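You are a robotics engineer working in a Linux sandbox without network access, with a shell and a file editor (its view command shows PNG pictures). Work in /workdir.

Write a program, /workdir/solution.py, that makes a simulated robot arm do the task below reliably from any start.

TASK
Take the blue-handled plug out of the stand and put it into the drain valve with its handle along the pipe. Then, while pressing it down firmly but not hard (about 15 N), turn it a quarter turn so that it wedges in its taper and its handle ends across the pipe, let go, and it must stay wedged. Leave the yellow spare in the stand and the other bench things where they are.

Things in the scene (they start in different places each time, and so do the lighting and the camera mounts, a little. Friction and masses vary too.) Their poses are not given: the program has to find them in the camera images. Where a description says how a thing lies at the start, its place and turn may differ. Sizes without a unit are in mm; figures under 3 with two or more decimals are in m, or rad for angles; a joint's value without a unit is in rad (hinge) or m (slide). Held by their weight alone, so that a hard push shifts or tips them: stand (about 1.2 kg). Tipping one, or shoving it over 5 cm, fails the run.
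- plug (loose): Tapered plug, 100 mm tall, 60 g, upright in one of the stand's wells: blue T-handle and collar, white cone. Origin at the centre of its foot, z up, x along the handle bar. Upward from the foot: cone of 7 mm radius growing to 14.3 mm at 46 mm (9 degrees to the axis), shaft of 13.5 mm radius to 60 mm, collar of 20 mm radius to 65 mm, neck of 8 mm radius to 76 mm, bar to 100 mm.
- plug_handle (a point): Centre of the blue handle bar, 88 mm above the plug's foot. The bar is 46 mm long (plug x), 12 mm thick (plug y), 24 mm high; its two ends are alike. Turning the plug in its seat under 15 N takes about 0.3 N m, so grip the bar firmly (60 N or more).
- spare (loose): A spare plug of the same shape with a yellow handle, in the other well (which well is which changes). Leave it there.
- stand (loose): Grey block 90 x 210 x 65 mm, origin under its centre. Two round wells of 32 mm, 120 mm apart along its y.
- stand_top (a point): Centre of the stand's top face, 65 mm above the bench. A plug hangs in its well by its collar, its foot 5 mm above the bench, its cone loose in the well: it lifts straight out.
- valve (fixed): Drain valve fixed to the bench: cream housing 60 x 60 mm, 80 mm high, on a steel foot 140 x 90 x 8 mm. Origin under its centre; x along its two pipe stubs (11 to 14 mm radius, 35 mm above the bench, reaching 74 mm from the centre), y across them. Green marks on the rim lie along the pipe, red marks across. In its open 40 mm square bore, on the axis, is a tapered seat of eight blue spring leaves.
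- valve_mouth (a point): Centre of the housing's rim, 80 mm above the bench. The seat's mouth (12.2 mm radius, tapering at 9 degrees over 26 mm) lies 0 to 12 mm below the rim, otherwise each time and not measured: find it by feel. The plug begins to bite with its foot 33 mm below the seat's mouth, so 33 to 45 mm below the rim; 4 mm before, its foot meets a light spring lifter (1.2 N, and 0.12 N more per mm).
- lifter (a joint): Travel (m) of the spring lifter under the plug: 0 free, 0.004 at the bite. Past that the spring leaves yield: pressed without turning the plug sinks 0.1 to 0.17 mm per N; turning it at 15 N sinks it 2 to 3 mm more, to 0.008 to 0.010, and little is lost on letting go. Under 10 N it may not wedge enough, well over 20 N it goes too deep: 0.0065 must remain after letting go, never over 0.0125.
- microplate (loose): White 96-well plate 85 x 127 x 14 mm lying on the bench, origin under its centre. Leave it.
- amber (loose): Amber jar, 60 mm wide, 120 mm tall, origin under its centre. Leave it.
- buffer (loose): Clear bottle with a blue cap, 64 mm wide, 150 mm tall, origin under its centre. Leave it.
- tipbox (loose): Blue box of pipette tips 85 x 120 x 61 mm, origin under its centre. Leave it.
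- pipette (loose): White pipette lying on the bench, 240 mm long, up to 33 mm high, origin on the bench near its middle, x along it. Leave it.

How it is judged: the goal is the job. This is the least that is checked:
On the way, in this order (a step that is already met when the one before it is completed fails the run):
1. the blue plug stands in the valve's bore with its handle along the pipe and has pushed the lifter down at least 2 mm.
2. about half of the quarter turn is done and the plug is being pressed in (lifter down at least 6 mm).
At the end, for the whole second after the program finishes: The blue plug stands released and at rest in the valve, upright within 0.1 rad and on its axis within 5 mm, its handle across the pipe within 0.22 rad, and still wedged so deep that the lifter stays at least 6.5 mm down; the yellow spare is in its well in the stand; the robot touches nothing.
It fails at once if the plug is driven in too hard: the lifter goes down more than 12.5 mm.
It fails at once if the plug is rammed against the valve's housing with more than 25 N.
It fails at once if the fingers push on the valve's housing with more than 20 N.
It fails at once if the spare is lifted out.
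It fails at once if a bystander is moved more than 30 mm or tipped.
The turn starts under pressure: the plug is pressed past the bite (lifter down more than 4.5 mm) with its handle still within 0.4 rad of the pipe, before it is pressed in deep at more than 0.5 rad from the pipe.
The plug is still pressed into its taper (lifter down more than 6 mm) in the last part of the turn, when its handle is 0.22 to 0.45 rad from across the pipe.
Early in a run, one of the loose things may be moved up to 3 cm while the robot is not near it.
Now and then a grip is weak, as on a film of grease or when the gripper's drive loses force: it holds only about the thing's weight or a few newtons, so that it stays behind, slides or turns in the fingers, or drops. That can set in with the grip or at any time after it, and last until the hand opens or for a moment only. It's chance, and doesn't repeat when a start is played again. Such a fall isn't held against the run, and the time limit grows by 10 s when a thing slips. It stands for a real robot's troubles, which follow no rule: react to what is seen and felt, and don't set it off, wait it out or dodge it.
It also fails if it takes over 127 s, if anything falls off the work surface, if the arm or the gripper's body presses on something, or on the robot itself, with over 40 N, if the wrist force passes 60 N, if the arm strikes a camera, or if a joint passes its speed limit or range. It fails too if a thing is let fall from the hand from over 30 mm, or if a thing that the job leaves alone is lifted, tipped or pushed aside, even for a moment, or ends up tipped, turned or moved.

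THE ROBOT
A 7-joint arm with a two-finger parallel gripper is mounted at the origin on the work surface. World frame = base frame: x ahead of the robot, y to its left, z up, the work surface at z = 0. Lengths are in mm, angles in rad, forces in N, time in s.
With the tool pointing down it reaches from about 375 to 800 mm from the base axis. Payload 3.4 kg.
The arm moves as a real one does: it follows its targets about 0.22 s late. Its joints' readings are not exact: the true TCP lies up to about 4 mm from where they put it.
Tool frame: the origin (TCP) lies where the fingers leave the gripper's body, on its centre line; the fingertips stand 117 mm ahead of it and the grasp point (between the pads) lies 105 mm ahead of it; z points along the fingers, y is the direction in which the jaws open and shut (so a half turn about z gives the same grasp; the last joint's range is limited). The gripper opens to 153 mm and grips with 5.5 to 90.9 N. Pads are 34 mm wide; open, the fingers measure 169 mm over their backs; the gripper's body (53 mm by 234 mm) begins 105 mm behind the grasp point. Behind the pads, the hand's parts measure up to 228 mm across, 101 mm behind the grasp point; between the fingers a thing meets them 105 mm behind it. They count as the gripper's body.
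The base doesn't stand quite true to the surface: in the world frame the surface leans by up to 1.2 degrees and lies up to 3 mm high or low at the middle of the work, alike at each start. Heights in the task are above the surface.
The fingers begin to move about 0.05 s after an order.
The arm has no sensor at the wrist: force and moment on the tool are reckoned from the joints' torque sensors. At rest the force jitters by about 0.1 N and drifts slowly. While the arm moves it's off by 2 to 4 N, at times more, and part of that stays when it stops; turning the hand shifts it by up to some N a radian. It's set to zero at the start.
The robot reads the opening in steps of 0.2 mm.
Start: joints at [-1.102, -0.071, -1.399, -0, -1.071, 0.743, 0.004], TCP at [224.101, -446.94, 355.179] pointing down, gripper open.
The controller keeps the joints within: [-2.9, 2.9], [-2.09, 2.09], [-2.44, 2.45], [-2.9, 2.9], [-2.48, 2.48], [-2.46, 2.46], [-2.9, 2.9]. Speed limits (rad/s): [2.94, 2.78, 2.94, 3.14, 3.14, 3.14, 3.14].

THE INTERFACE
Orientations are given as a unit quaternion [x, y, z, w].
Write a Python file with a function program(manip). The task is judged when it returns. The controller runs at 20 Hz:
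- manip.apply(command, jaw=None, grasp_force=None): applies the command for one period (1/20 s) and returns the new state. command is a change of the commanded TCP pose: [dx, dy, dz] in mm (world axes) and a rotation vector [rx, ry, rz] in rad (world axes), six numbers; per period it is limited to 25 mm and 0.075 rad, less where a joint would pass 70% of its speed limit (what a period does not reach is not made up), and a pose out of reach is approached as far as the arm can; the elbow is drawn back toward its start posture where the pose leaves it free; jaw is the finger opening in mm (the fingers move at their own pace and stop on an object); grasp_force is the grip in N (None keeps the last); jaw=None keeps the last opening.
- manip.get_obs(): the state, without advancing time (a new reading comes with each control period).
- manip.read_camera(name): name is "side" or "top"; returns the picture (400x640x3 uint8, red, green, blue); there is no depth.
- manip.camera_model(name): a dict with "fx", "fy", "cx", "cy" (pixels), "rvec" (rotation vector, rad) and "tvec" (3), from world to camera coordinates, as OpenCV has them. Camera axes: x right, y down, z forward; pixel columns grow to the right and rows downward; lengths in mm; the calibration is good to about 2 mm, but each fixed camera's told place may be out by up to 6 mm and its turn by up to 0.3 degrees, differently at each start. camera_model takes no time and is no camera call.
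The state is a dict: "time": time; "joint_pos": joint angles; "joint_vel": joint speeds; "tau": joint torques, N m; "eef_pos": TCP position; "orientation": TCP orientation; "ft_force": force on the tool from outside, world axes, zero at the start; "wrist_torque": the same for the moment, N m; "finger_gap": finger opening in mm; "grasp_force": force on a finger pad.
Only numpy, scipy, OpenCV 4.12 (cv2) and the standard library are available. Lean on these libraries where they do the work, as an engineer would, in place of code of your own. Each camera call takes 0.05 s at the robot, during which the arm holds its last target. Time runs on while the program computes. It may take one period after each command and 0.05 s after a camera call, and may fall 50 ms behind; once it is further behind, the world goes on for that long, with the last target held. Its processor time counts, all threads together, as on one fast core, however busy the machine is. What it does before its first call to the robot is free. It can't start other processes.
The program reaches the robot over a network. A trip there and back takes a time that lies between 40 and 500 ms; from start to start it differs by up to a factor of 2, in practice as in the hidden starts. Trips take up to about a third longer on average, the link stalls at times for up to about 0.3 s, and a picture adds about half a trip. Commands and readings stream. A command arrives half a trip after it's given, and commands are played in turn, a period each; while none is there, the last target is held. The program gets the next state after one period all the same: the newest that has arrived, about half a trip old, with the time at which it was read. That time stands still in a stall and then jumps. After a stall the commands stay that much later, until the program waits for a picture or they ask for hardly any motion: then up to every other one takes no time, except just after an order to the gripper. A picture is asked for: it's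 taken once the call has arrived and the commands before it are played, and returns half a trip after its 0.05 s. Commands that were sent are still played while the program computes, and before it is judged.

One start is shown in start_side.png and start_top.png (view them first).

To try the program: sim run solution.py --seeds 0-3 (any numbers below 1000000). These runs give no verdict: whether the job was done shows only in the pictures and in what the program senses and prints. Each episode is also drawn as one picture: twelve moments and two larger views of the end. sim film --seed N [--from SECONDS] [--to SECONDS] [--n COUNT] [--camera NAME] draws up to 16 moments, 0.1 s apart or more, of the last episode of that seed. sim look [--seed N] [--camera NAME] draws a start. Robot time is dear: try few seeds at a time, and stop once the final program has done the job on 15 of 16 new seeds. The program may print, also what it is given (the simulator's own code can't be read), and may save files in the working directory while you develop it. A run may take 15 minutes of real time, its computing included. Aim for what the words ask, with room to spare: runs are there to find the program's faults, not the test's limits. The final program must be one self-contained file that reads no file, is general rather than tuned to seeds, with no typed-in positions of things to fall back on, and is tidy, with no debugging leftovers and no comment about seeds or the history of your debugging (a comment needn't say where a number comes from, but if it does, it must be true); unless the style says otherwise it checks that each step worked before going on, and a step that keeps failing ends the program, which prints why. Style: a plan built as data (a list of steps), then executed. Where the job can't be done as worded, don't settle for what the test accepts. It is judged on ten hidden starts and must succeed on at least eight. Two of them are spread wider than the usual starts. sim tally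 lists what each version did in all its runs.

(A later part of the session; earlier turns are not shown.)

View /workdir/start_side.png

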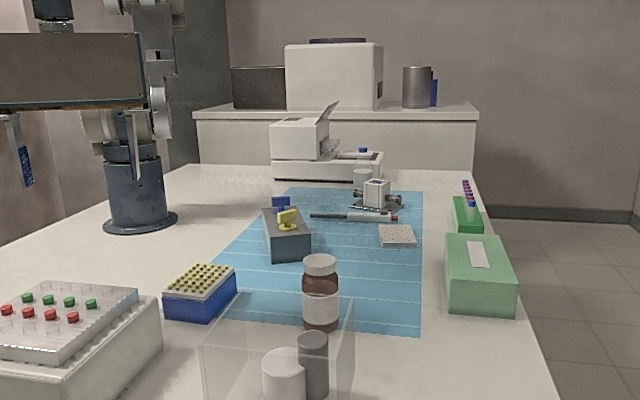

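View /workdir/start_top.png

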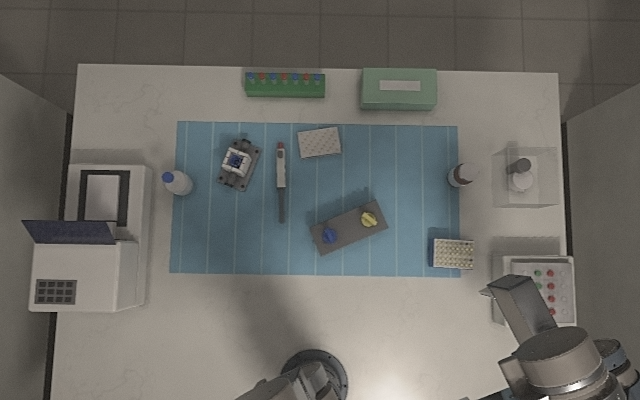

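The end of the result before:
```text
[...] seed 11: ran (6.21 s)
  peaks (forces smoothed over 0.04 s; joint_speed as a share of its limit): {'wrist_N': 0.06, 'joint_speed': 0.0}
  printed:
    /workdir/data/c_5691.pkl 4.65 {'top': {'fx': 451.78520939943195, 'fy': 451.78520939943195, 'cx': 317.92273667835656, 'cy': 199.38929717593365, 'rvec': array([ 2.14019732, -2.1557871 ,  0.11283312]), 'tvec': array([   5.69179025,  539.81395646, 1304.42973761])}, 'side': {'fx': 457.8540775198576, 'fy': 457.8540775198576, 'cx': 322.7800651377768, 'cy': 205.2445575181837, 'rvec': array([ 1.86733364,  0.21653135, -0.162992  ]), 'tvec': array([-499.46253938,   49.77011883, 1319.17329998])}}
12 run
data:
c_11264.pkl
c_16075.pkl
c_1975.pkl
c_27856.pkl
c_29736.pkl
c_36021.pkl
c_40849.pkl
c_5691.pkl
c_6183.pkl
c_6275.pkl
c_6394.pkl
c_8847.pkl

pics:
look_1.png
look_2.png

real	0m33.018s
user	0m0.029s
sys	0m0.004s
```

```bash
cd /workdir/data; i=0; for k in 16075 6275 27856 6183 6394 8847 29736 11264 40849 1975 36021 5691; do mv c_$k.pkl s$i.pkl; i=$((i+1)); done; cd ..; cat > mont.py <<'E'
import cv2,pickle,numpy as np
for n,(x0,y0,x1,y1) in dict(top=(160,110,480,290),side=(190,140,460,320)).items():
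    t=[]
    for i in range(12):
        d=pickle.load(open(f'data/s{i}.pkl','rb'))
        im=np.mean(d[n],0).astype(np.uint8)[y0:y1,x0:x1,::-1]
        t.append(cv2.resize(im,None,fx=2,fy=2,interpolation=cv2.INTER_CUBIC))
    cv2.imwrite(f'z_{n}.png',np.vstack([np.hstack(t[i:i+3]) for i in range(0,12,3)]))
    print(np.std(np.array(d[n],float),0,ddof=1).mean())
    c=d['cam'][n];R=cv2.Rodrigues(c['rvec'])[0];print(-R.T@c['tvec'],R)
E
python3 mont.py
```

View /workdir/z_top.png

View /workdir/z_side.png

```text
1.6655225938697262
[ 373.68797893  -23.66152111 1361.16342562] [[-0.00601675 -0.99978369 -0.0199093 ]
 [-0.99224256  0.00844125 -0.12403   ]
 [ 0.12417123  0.01900859 -0.99207872]]
1.615906467684646
[  774.33974886 -1093.69822539   443.14809429] [[ 0.97295634  0.23096975 -0.00299002]
 [ 0.06676758 -0.29360209 -0.95359316]
 [-0.22112905  0.92760487 -0.3010833 ]]
```

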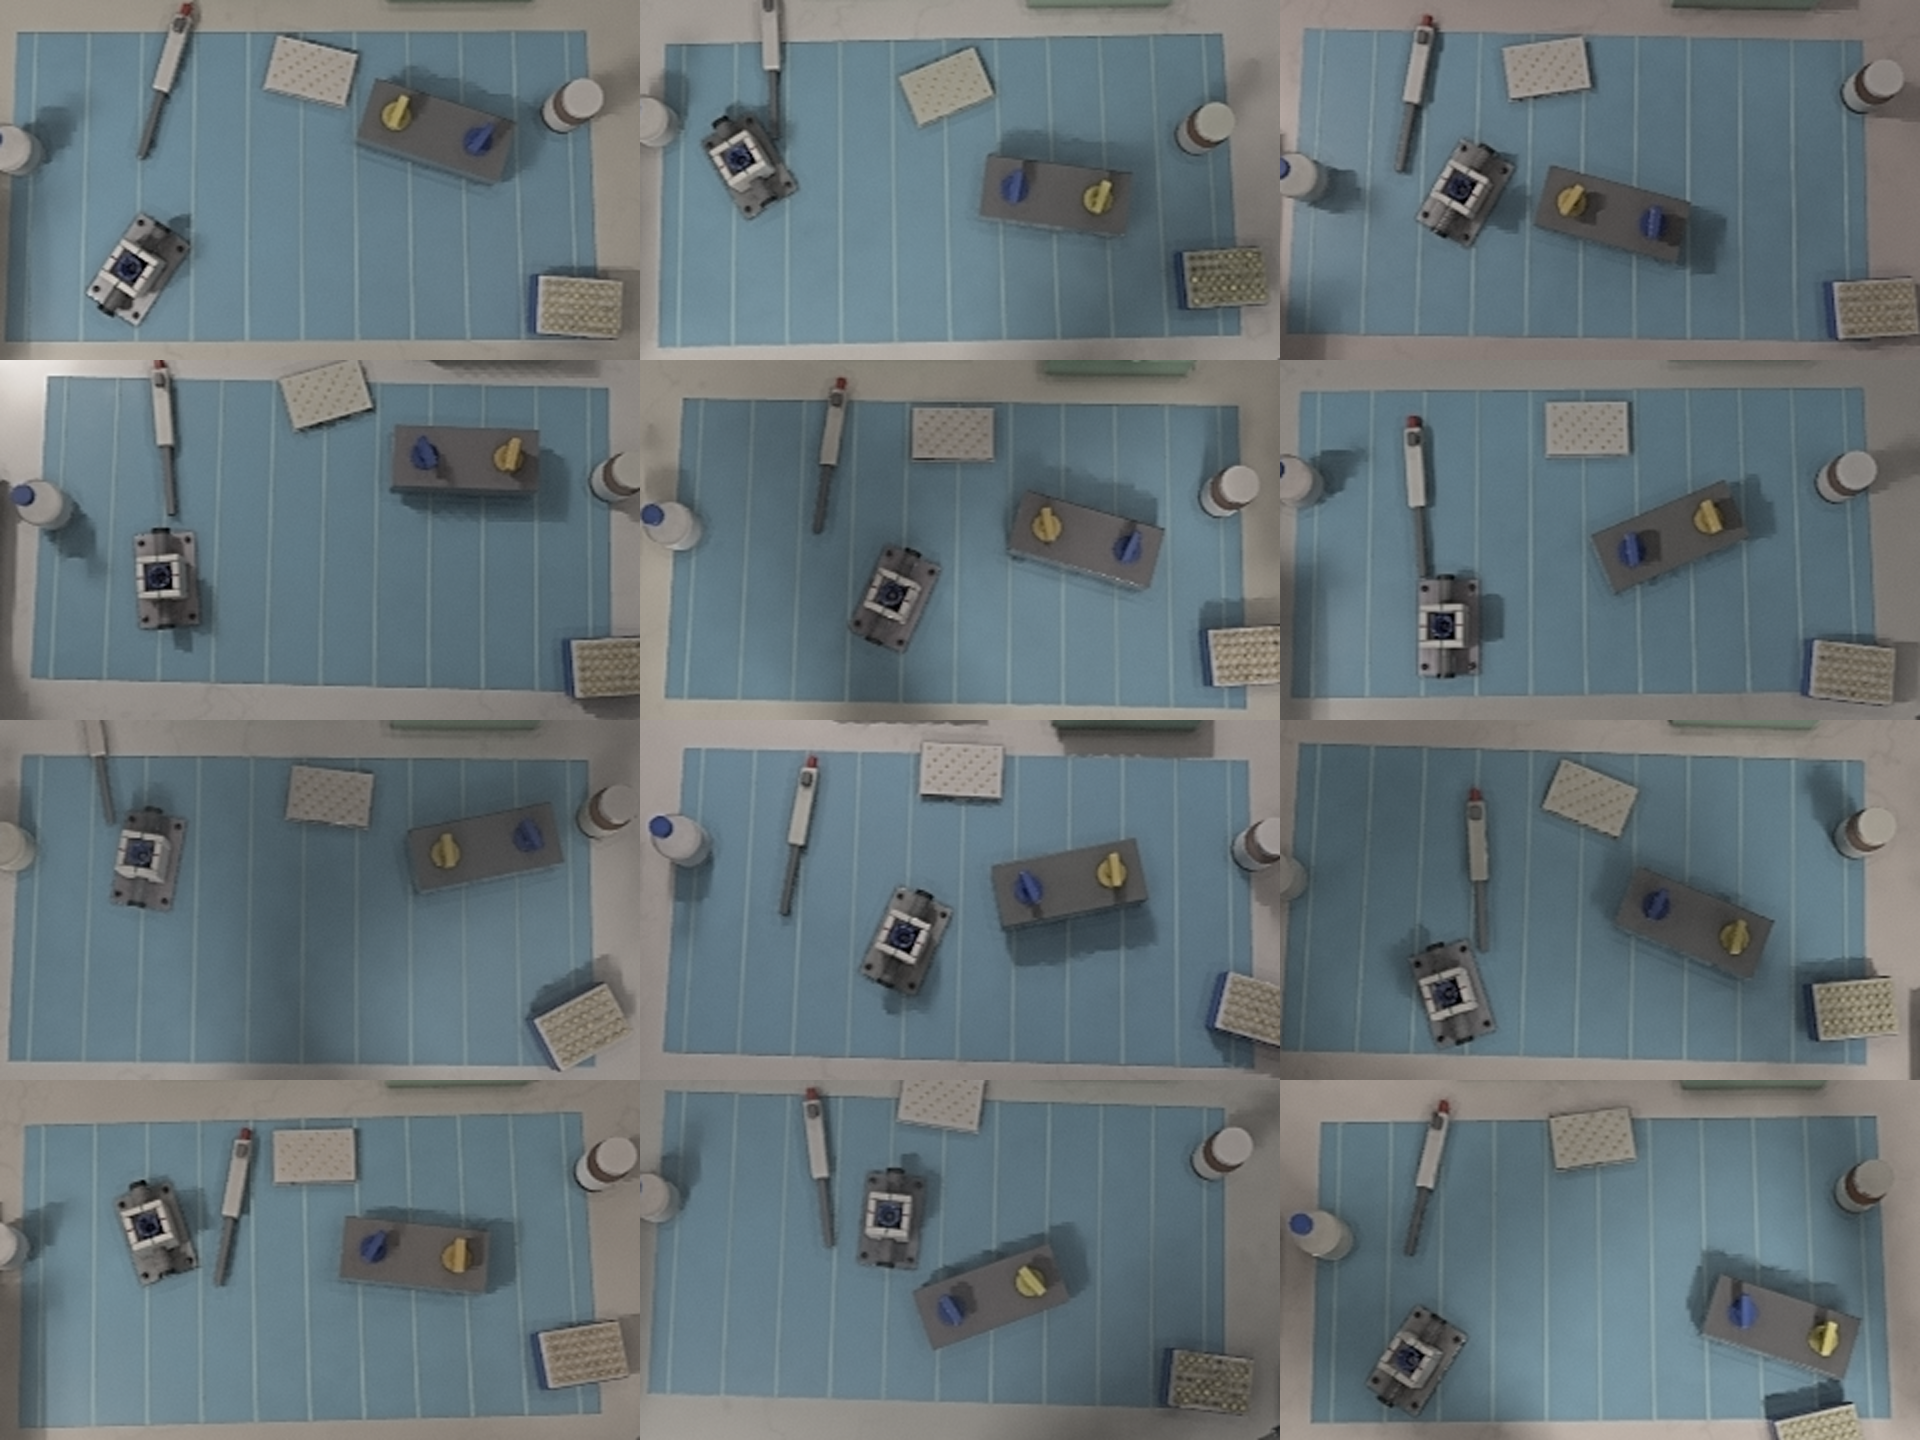

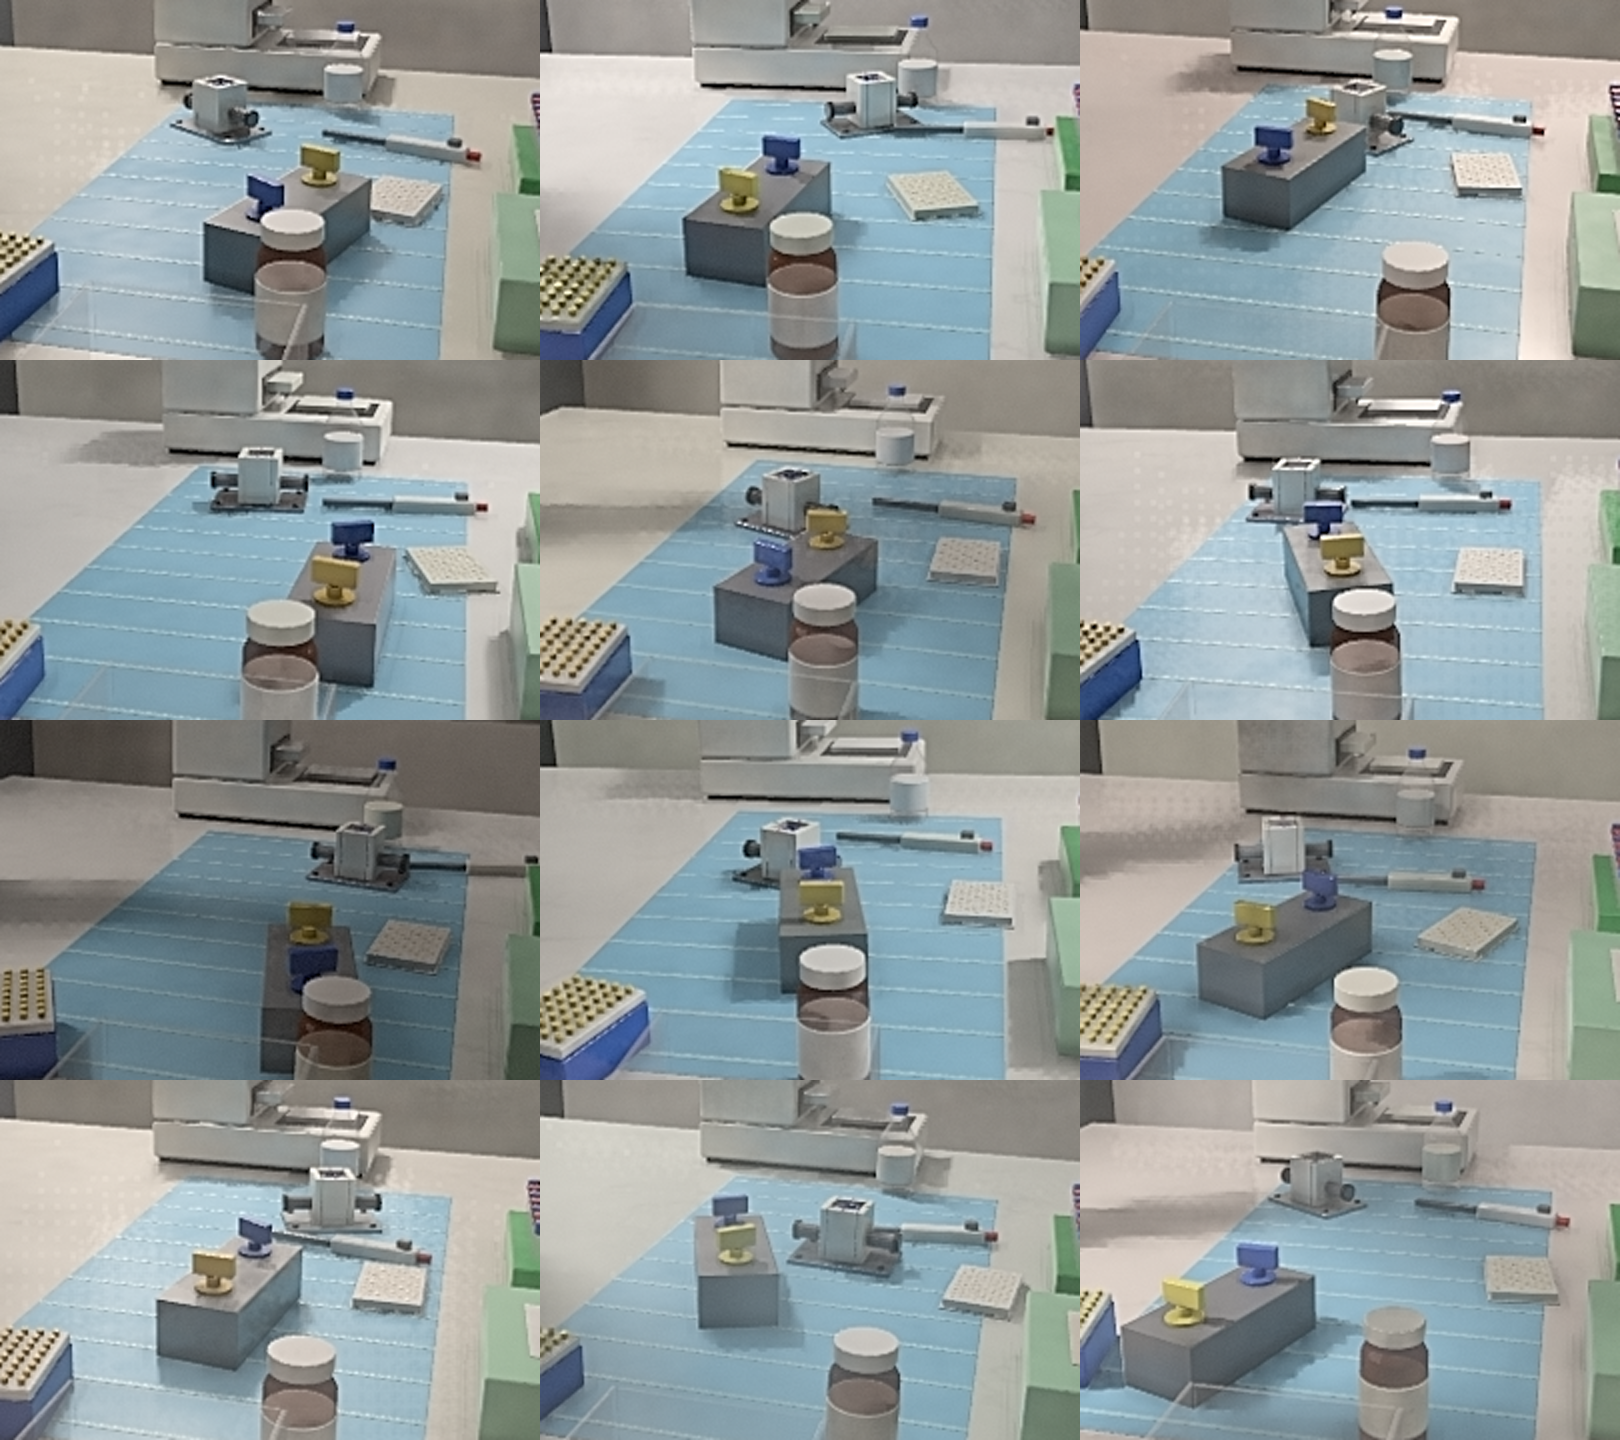

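```bash
cd /workdir; cat > m2.py <<'E'
import cv2,pickle,numpy as np
P={0:[(64,134),(239,70),(109,53),(132,98)],3:[(80,109),(212,47),(130,58),(176,90)],6:[(70,67),(264,57),(180,65),(156,126)],10:[(124,68),(155,115),(154,75),(95,66)]}
rows=[]
for i,p in P.items():
    d=pickle.load(open(f'data/s{i}.pkl','rb'));r=[]
    for k,(x,y) in enumerate(p):
        n='top' if k<2 else 'side'; ox,oy=(160,110) if k<2 else (190,140)
        h=32 if k%2==0 else 16
        im=np.mean(d[n],0)[oy+y-h:oy+y+h,ox+x-h:ox+x+h,::-1]
        r.append(cv2.resize(np.clip(im*1.4,0,255).astype(np.uint8),(448,448),interpolation=cv2.INTER_NEAREST))
    rows.append(np.hstack(r))
cv2.imwrite('z.png',np.vstack(rows))
E
python3 m2.py
```

View /workdir/z.png

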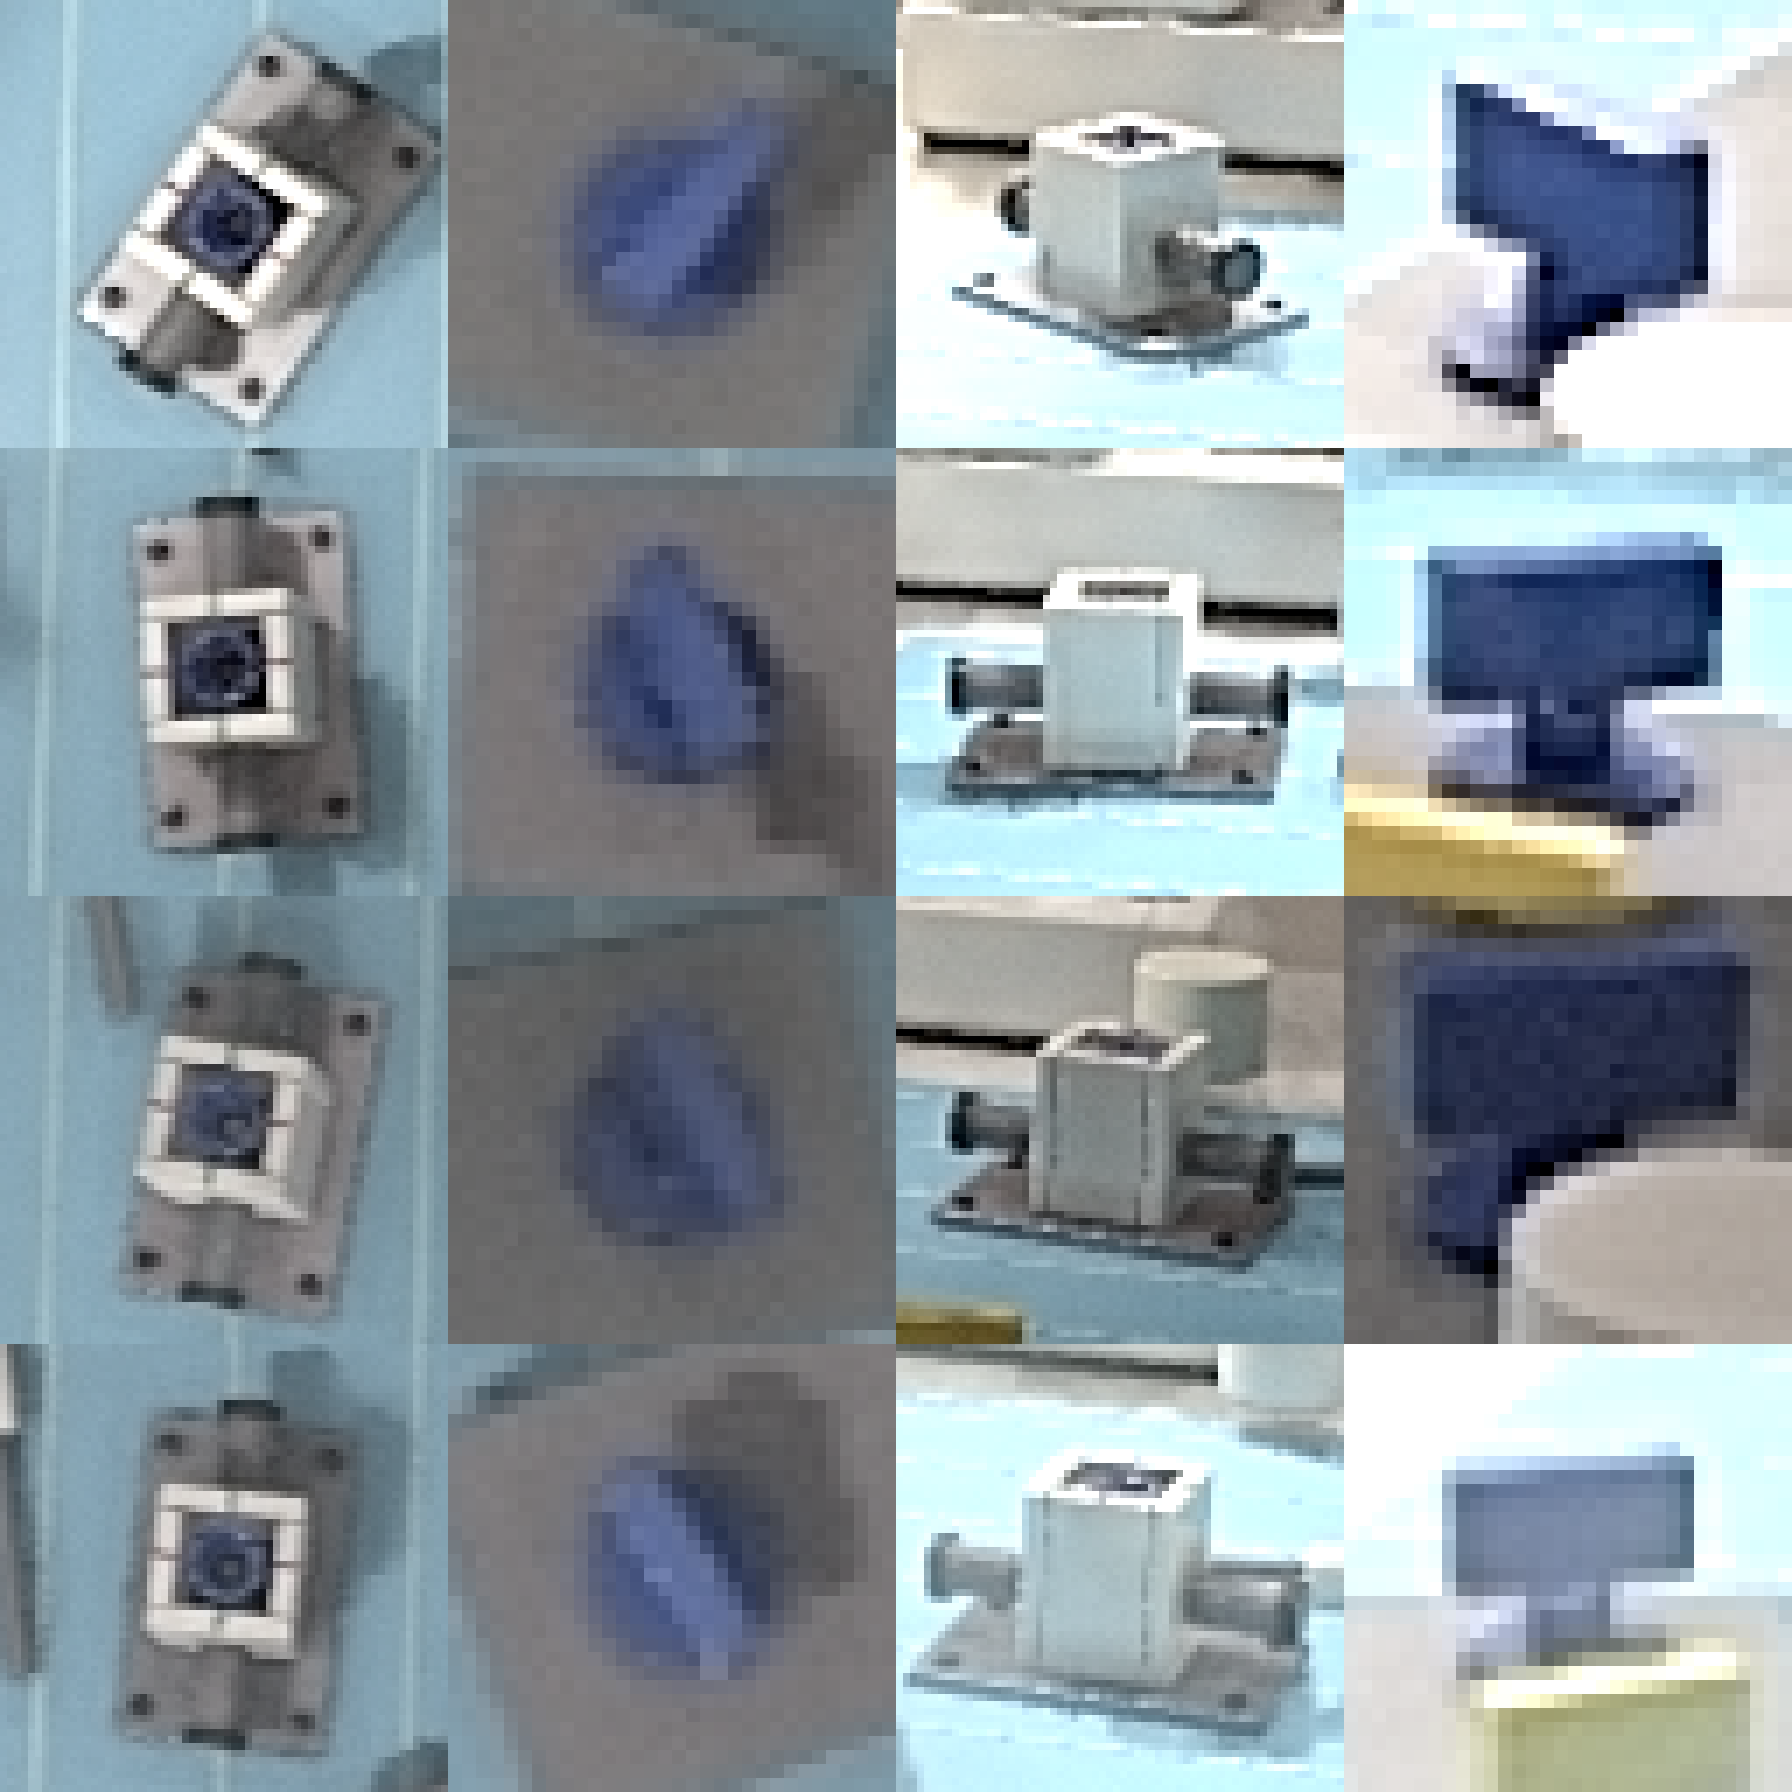

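```bash
cd /workdir; cat > vis.py <<'E'
import cv2, numpy as np
from scipy.spatial.transform import Rotation
cv2.setNumThreads(1)
def rotz(a): return Rotation.from_rotvec([0,0,a]).as_matrix()
def rot(v): return cv2.Rodrigues(np.asarray(v,float))[0]

class Camera:
    def __init__(s,m):
        s.R=rot(m['rvec']); s.t=np.asarray(m['tvec'],float).ravel()
        s.f=np.array([m['fx'],m['fy']]); s.c=np.array([m['cx'],m['cy']]); s.eye=-s.R.T@s.t
    def project(s,P):
        q=P@s.R.T+s.t
        return q[...,:2]/q[...,2:]*s.f+s.c
    def ray(s,px):
        d=np.append((px-s.c)/s.f,1)@s.R
        return d/np.linalg.norm(d)
    def at_height(s,px,z):
        d=s.ray(px); return s.eye+d*(z-s.eye[2])/d[2]

class Solid:
    def __init__(s,material,lo,hi):
        n=len(lo); s.material=material; s.v=np.vstack([lo,hi]).astype(float)
        s.faces=[np.arange(n),np.arange(n,2*n)]+[np.array([i,(i+1)%n,n+(i+1)%n,n+i]) for i in range(n)]
        s.centre=s.v.mean(0)
        s.mid=np.array([s.v[f].mean(0) for f in s.faces])
        nr=np.array([np.cross(s.v[f[1]]-s.v[f[0]],s.v[f[2]]-s.v[f[0]]) for f in s.faces])
        s.normal=nr*np.sign(((s.mid-s.centre)*nr).sum(1))[:,None]
        ax=np.abs(s.normal).argmax(1)
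        s.side=2*ax+(s.normal[np.arange(len(ax)),ax]>0)
def box(m,sx,sy,z0,z1,x=0,y=0):
    r=np.array([[1,1],[-1,1],[-1,-1],[1,-1]])*[sx/2,sy/2]+[x,y]
    return Solid(m,np.c_[r,[z0]*4],np.c_[r,[z1]*4])
def cone(m,r0,r1,z0,z1,x=0,y=0,n=16,axes=(0,1,2)):
    a=(np.arange(n)+.5)*2*np.pi/n; c=np.c_[np.cos(a),np.sin(a)]*1.01
    return Solid(m,np.c_[c*r0+[x,y],[z0]*n][:,axes],np.c_[c*r1+[x,y],[z1]*n][:,axes])
def stub(sg): return [cone('pipe',11,11,sg*30,sg*68,y=35,n=12,axes=(2,0,1)),cone('flange',14,14,sg*68,sg*74,y=35,n=12,axes=(2,0,1))]
HANDLE=[cone('blue',20,20,60,65),cone('blue',8,8,65,76,n=8),box('blue',46,12,76,100)]
PLUG=[cone('white',7,14.3,0,46),cone('white',13.5,13.5,46,60)]+HANDLE
VALVE=[box('steel',140,90,0,8)]+stub(-1)+stub(1)+[box('cream',60,60,8,80),box('bore',40,40,79.9,80)]
STAND=[box('grey',90,210,0,65)]
def order(shape,eye):
    # a is painted before b when the eye is on b's side of an axis plane that separates them
    n=len(shape); lo=np.array([s.v.min(0) for s in shape]); hi=np.array([s.v.max(0) for s in shape])
    hides=np.zeros((n,n),bool)
    for a in range(n):
        for b in range(n):
            if a==b: continue
            for k in (2,0,1):
                if hi[a,k]<=lo[b,k]+.2: hides[a,b]=eye[k]<hi[a,k]; break
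                if hi[b,k]<=lo[a,k]+.2: hides[a,b]=eye[k]>lo[a,k]; break
    out=[];left=list(range(n))
    while left:
        i=min(left,key=lambda a:hides[a,left].sum()); out.append(i); left.remove(i)
    return out

SS=4
WEIGHT=np.array([1,2.5,2.5],np.float32)
def features(rgb):
    im=cv2.cvtColor(rgb.astype(np.float32),cv2.COLOR_RGB2YCrCb)
    im[...,0]=cv2.GaussianBlur(im[...,0],(0,0),0.8)
    return im*WEIGHT
BLUR=0.85
class Patch:
    """The part of a picture around a shape, compared with a flat-shaded drawing of it."""
    def __init__(s,cam,feat,shape,R,p,margin=3,ignore=None):
        s.cam,s.shape=cam,shape
        px=cam.project(np.vstack([b.v for b in shape])@R.T+p)
        lo=np.maximum(np.floor(px.min(0))-margin-3,0).astype(int); hi=np.minimum(np.ceil(px.max(0))+margin+4,feat.shape[1::-1]).astype(int)
        s.lo=lo; s.w,s.h=hi-lo
        s.im=feat[lo[1]:hi[1],lo[0]:hi[0]]
        s.order=order(shape,(cam.eye-p)@R)
        s.n=6*len(shape)+1
        s.cell=((np.arange(s.h*SS)//SS)[:,None]*s.w+np.arange(s.w*SS)//SS)*s.n
        mats=sorted({b.material for b in shape})
        same=np.repeat([mats.index(b.material) for b in shape],6); same=(same[:,None]==same)/6./np.array([sum(c.material==b.material for c in shape) for b in shape]).repeat(6)
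        s.prior=0.5*(np.eye(s.n-1)-same)+1e-6*np.eye(s.n-1)
        inside=(s.cover(R,p)[:,0]<0.9).reshape(s.h,s.w).astype(np.uint8)
        k=lambda r:cv2.getStructuringElement(cv2.MORPH_ELLIPSE,(2*r+1,)*2)
        hole=cv2.dilate(inside,k(margin-1))
        s.bg=np.dstack([cv2.inpaint(np.ascontiguousarray(s.im[...,c]),hole,2,cv2.INPAINT_NS) for c in range(3)]).reshape(-1,3)
        s.use=cv2.dilate(inside,k(margin-1)).ravel().astype(np.float32)
        if ignore is not None: s.use*=1-ignore[lo[1]:hi[1],lo[0]:hi[0]].ravel()
        s.px=s.im.reshape(-1,3)
    def cover(s,R,p):
        lab=np.zeros((s.h*SS,s.w*SS),np.uint8); eye=(s.cam.eye-p)@R
        for i in s.order:
            b=s.shape[i]
            q=np.rint(((s.cam.project(b.v@R.T+p)-s.lo+.5)*SS-.5)*16).astype(np.int32)
            for j in np.flatnonzero(((eye-b.mid)*b.normal).sum(1)>0):
                cv2.fillConvexPoly(lab,q[b.faces[j]],int(1+6*i+b.side[j]),cv2.LINE_8,4)
        c=np.bincount((s.cell+lab).ravel(),minlength=s.w*s.h*s.n).astype(np.float32).reshape(s.h,s.w,s.n)
        return cv2.GaussianBlur(c,(5,5),BLUR).reshape(-1,s.n)/SS**2
    def residual(s,R,p):
        c=s.cover(R,p); A=c[:,1:]*s.use[:,None]; y=(s.px-c[:,:1]*s.bg)*s.use[:,None]
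        s.col=np.linalg.solve(A.T@A+s.prior,A.T@y)
        s.last=c
        return y-A@s.col.astype(np.float32)

def refine(patches,pose,x,steps,iters=8,soft=12):
    """pose(x) -> one (R,p) per patch."""
    def res(x): return np.vstack([a.residual(*q) for a,q in zip(patches,pose(x))])
    cost=lambda r:np.log1p((r*r).sum(1)/soft**2).sum()
    x=np.array(x,float); D=np.diag(steps); r=res(x); c=cost(r)
    for _ in range(iters):
        w=1/np.sqrt(1+(r*r).sum(1,keepdims=True)/soft**2)
        J=np.array([((res(x+d)-res(x-d))*w).ravel()/2 for d in D])
        H=J@J.T; dx=-np.linalg.solve(H+1e-4*np.trace(H)/len(x)*np.eye(len(x)),J@(r*w).ravel())
        dx/=max(1,np.abs(dx).max()/3)
        tries=[(cost(t:=res(x+k*dx@D)),k,t) for k in (1,2)]
        c2,k,r2=min(tries,key=lambda t:t[0])
        if c2>=c: break
        x,r,c=x+k*dx@D,r2,c2
        if np.abs(dx).max()<.05: break
    res(x)
    return x,c

X0,X1,Y0,Y1,CELL=300,880,-480,480,2.5
def plan_view(cam,im,z):
    gx,gy=np.meshgrid(np.arange(X0,X1,CELL),np.arange(Y0,Y1,CELL))
    px=cam.project(np.dstack([gx,gy,np.full_like(gx,z)])).astype(np.float32)
    return cv2.remap(im.astype(np.float32),px,None,cv2.INTER_LINEAR,borderMode=cv2.BORDER_REPLICATE)
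def blueness(im): return (im[...,2]-im[...,1])/(im.sum(-1)/3+20)
def yellowness(im): return (np.minimum(im[...,0],im[...,1])-im[...,2])/(im.sum(-1)/3+20)
def spot(m,r_in,r0,r1):
    n=int(r1/CELL)+1; d=np.hypot(*np.mgrid[-n:n+1,-n:n+1])*CELL
    a=(d<=r_in)*1.;b=((d>=r0)&(d<=r1))*1.
    return cv2.filter2D(m,-1,a/a.sum()-b/b.sum())
def peak(m):
    _,v,_,l=cv2.minMaxLoc(m); return v,np.array([X0,Y0])+CELL*np.array(l)
def find_plugs(cam,im):
    v=plan_view(cam,im,72)
    b=spot(blueness(v),16,28,40); y=spot(yellowness(v),16,28,40)
    n=52;d=np.hypot(*np.mgrid[-n:n+1,-n:n+1])*CELL
    ring=(np.abs(d-120)<5).astype(np.uint8)
    s,pb=peak(np.minimum(b,cv2.dilate(y,ring)))
    gx,gy=np.meshgrid(np.arange(X0,X1,CELL),np.arange(Y0,Y1,CELL))
    s2,pb=peak(b*(np.hypot(gx-pb[0],gy-pb[1])<20))
    s3,py=peak(y*(np.abs(np.hypot(gx-pb[0],gy-pb[1])-120)<10))
    return (s,s2,s3),pb,py
def find_valve(cam,im):
    v=plan_view(cam,im,80); g=cv2.cvtColor(v,cv2.COLOR_RGB2GRAY)
    gate=spot(blueness(v),14,22,30)>0.08
    n=14; u=np.mgrid[-n:n+1,-n:n+1][::-1].transpose(1,2,0)*CELL
    best=[]
    for a in np.arange(0,np.pi/2,np.pi/24):
        d=np.abs(u@rotz(a)[:2,:2]).max(-1)
        T=(np.clip((d-20)/CELL+.5,0,1)-.6*np.clip((d-30)/CELL+.5,0,1)).astype(np.float32)
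        m=cv2.matchTemplate(cv2.copyMakeBorder(g,n,n,n,n,cv2.BORDER_REPLICATE),T,cv2.TM_CCOEFF_NORMED)
        best.append((*peak(m*gate),a))
    return max(best,key=lambda t:t[0])
def show(p,k=8):
    c=p.last; m=(c[:,:1]*p.bg+c[:,1:]@p.col).reshape(p.h,p.w,3).astype(np.float32)
    f=lambda a:np.clip(cv2.cvtColor((a/WEIGHT).astype(np.float32),cv2.COLOR_YCrCb2BGR)*1.2,0,255)
    o=np.hstack([f(p.im),f(m),np.clip(128+3*(f(p.im)-f(m))*p.use.reshape(p.h,p.w,1),0,255)]).astype(np.uint8)
    return cv2.resize(o,(480,160),interpolation=cv2.INTER_NEAREST)
E
cat > t1.py <<'E'
from vis import *
import pickle,time
np.set_printoptions(precision=2,suppress=True,linewidth=170)
rows=[];pts=[]
for i in range(12):
    d=pickle.load(open(f'data/s{i}.pkl','rb'));T=Camera(d['cam']['top']);S=Camera(d['cam']['side'])
    it,is_=d['top'][0],d['side'][0]; ft,fs=features(it),features(is_)
    t0=time.time()
    s,pb,py=find_plugs(T,it); sv,pv,av=find_valve(T,it); t1=time.time()
    def flat(cam,f,shape,x,z,it=8,margin=3):
        P=Patch(cam,f,shape,rotz(x[2]),np.array([x[0],x[1],z]),margin)
        x,c=refine([P],lambda x:[(rotz(x[2]),np.array([x[0],x[1],z]))],x,[1,1,.05],it); return x,c,P
    def scan(shape,p,z,angs):
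        best=[]
        for a in angs:
            P=Patch(T,ft,shape,rotz(a),np.array([*p,z])); r=P.residual(rotz(a),np.array([*p,z])); best.append((r*r).sum()/P.use.sum())
        return angs[np.argmin(best)],np.array(best)
    a,sc=scan(VALVE,pv,0,np.array([av,av-np.pi/2]))
    xv,c,Pv=flat(T,ft,VALVE,[*pv,a],0);xv,c,Pv=flat(T,ft,VALVE,xv,0)
    out=[]
    for p in (pb,py):
        a,_=scan(HANDLE,p,5,np.arange(-6,6)*np.pi/12)
        xb,c,Pb=flat(T,ft,HANDLE,[*p,a],5);xb,c,Pb=flat(T,ft,HANDLE,xb,5)
        out.append((xb,Pb))
    t2=time.time()
    def side(shape,x,z):
        p=np.array([x[0],x[1],z]);R=rotz(x[2])
        pose=lambda u:[(rotz(x[2]+u[2]),p+u[0]*S.R[0]+u[1]*S.R[1])]
        u=np.zeros(3)
        for m in(6,3,3):
            P=Patch(S,fs,shape,*pose(u)[0],margin=m);u,c=refine([P],pose,u,[1,1,.05])
        return u,P
    uv,Psv=side(VALVE,xv,0);ub,Psb=side(HANDLE,out[0][0],5);uy,Psy=side(HANDLE,out[1][0],5)
    print(i,np.array(s),round(sv,2),sc,'valve',xv,uv,'blue',out[0][0],ub,'yel',uy,'d %.1f'%np.linalg.norm(out[0][0][:2]-out[1][0][:2]),'%.2f %.2f %.2f'%(t1-t0,t2-t1,time.time()-t2))
    rows.append(np.hstack([show(p) for p in (Pv,out[0][1],Psv,Psb)]))
cv2.imwrite('z.png',np.vstack(rows))
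E
OMP_NUM_THREADS=1 python3 t1.py
```

View /workdir/z.png

```text
0 [0.31 0.34 0.31] 0.86 [478.63 495.77] valve [419.68 239.51   1.  ] [-5.7  -4.51  0.02] blue [ 593.09 -247.22   -0.68] [-3.62  1.04 -0.1 ] yel [-1.71  0.58  0.17] d 120.4 0.20 0.26 0.43
1 [0.3  0.34 0.3 ] 0.88 [186.16 399.17] valve [573.15 306.26   0.54] [ 5.77  4.06 -0.01] blue [522.24 -87.32  -0.25] [ 4.13  6.03 -0.2 ] yel [ 4.4   8.64 -0.01] d 118.8 0.22 0.22 0.38
2 [0.28 0.33 0.28] 0.89 [348.3  244.73] valve [528.92 176.42  -0.5 ] [-4.77 -2.06  0.05] blue [ 481.98 -100.02   -0.11] [-2.02 -0.24  0.  ] yel [-3.25  0.96  0.12] d 122.6 0.17 0.25 0.33
3 [0.27 0.32 0.27] 0.89 [239.62 340.68] valve [461.88 228.35   0.1 ] [4.7  3.   0.01] blue [ 645.44 -148.47    0.38] [1.1  1.19 0.06] yel [1.57 4.03 0.09] d 117.5 0.25 0.23 0.46
4 [0.28 0.3  0.28] 0.89 [210.86  96.57] valve [459.88  90.26  -0.4 ] [ 0.9  -1.46 -0.01] blue [ 528.6  -244.98   -0.44] [ 2.66  2.03 -0.12] yel [ 3.24  1.92 -0.26] d 118.6 0.16 0.18 0.27
5 [0.28 0.36 0.28] 0.89 [281.28 383.1 ] valve [410.76 200.98  -0.  ] [-1.93 -4.94 -0.07] blue [511.47 -65.47   0.11] [-0.47 -2.84  0.01] yel [ 0.35 -0.64  0.08] d 117.7 0.17 0.21 0.31
6 [0.24 0.24 0.24] 0.86 [168.13  93.21] valve [605.81 228.56  -0.15] [ 6.57 -2.84 -0.05] blue [ 636.33 -323.6     0.48] [ 1.3  -0.98  0.05] yel [ 4.85 -0.89 -0.  ] d 121.0 0.16 0.19 0.31
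7 [0.3  0.39 0.3 ] 0.9 [354.24 197.76] valve [481.12  77.    -0.38] [-2.47 -2.68 -0.05] blue [552.85 -97.98   0.45] [-2.75 -2.56 -0.04] yel [-1.62 -0.46 -0.  ] d 118.9 0.16 0.21 0.29
8 [0.29 0.29 0.3 ] 0.85 [168.8  262.99] valve [400.02 179.     0.34] [-0.91 -1.28 -0.  ] blue [ 530.98 -111.9    -0.46] [-0.46  1.65 -0.12] yel [ 0.81  2.27 -0.01] d 120.1 0.16 0.23 0.30
9 [0.26 0.34 0.26] 0.88 [216.81 340.74] valve [603.4  228.15   0.31] [-13.66  -3.59   0.02] blue [561.43 -95.13  -0.56] [-10.97  -0.6   -0.11] yel [-7.99  1.96  0.11] d 118.0 0.17 0.21 0.42
10 [0.28 0.28 0.3 ] 0.87 [213.03 100.11] valve [578.46  75.66  -0.08] [ 0.59 -7.74 -0.06] blue [443.79 -17.05   0.58] [-1.18 -8.69 -0.01] yel [ 1.04 -5.35 -0.  ] d 118.6 0.17 0.20 0.41
11 [0.35 0.38 0.35] 0.85 [160.42 105.98] valve [394.71 271.03  -0.56] [ 4.17 -8.2   0.01] blue [ 456.98 -206.81   -0.06] [ 6.16 -3.58 -0.21] yel [ 6.89 -2.13 -0.05] d 119.4 0.18 0.21 0.36
```

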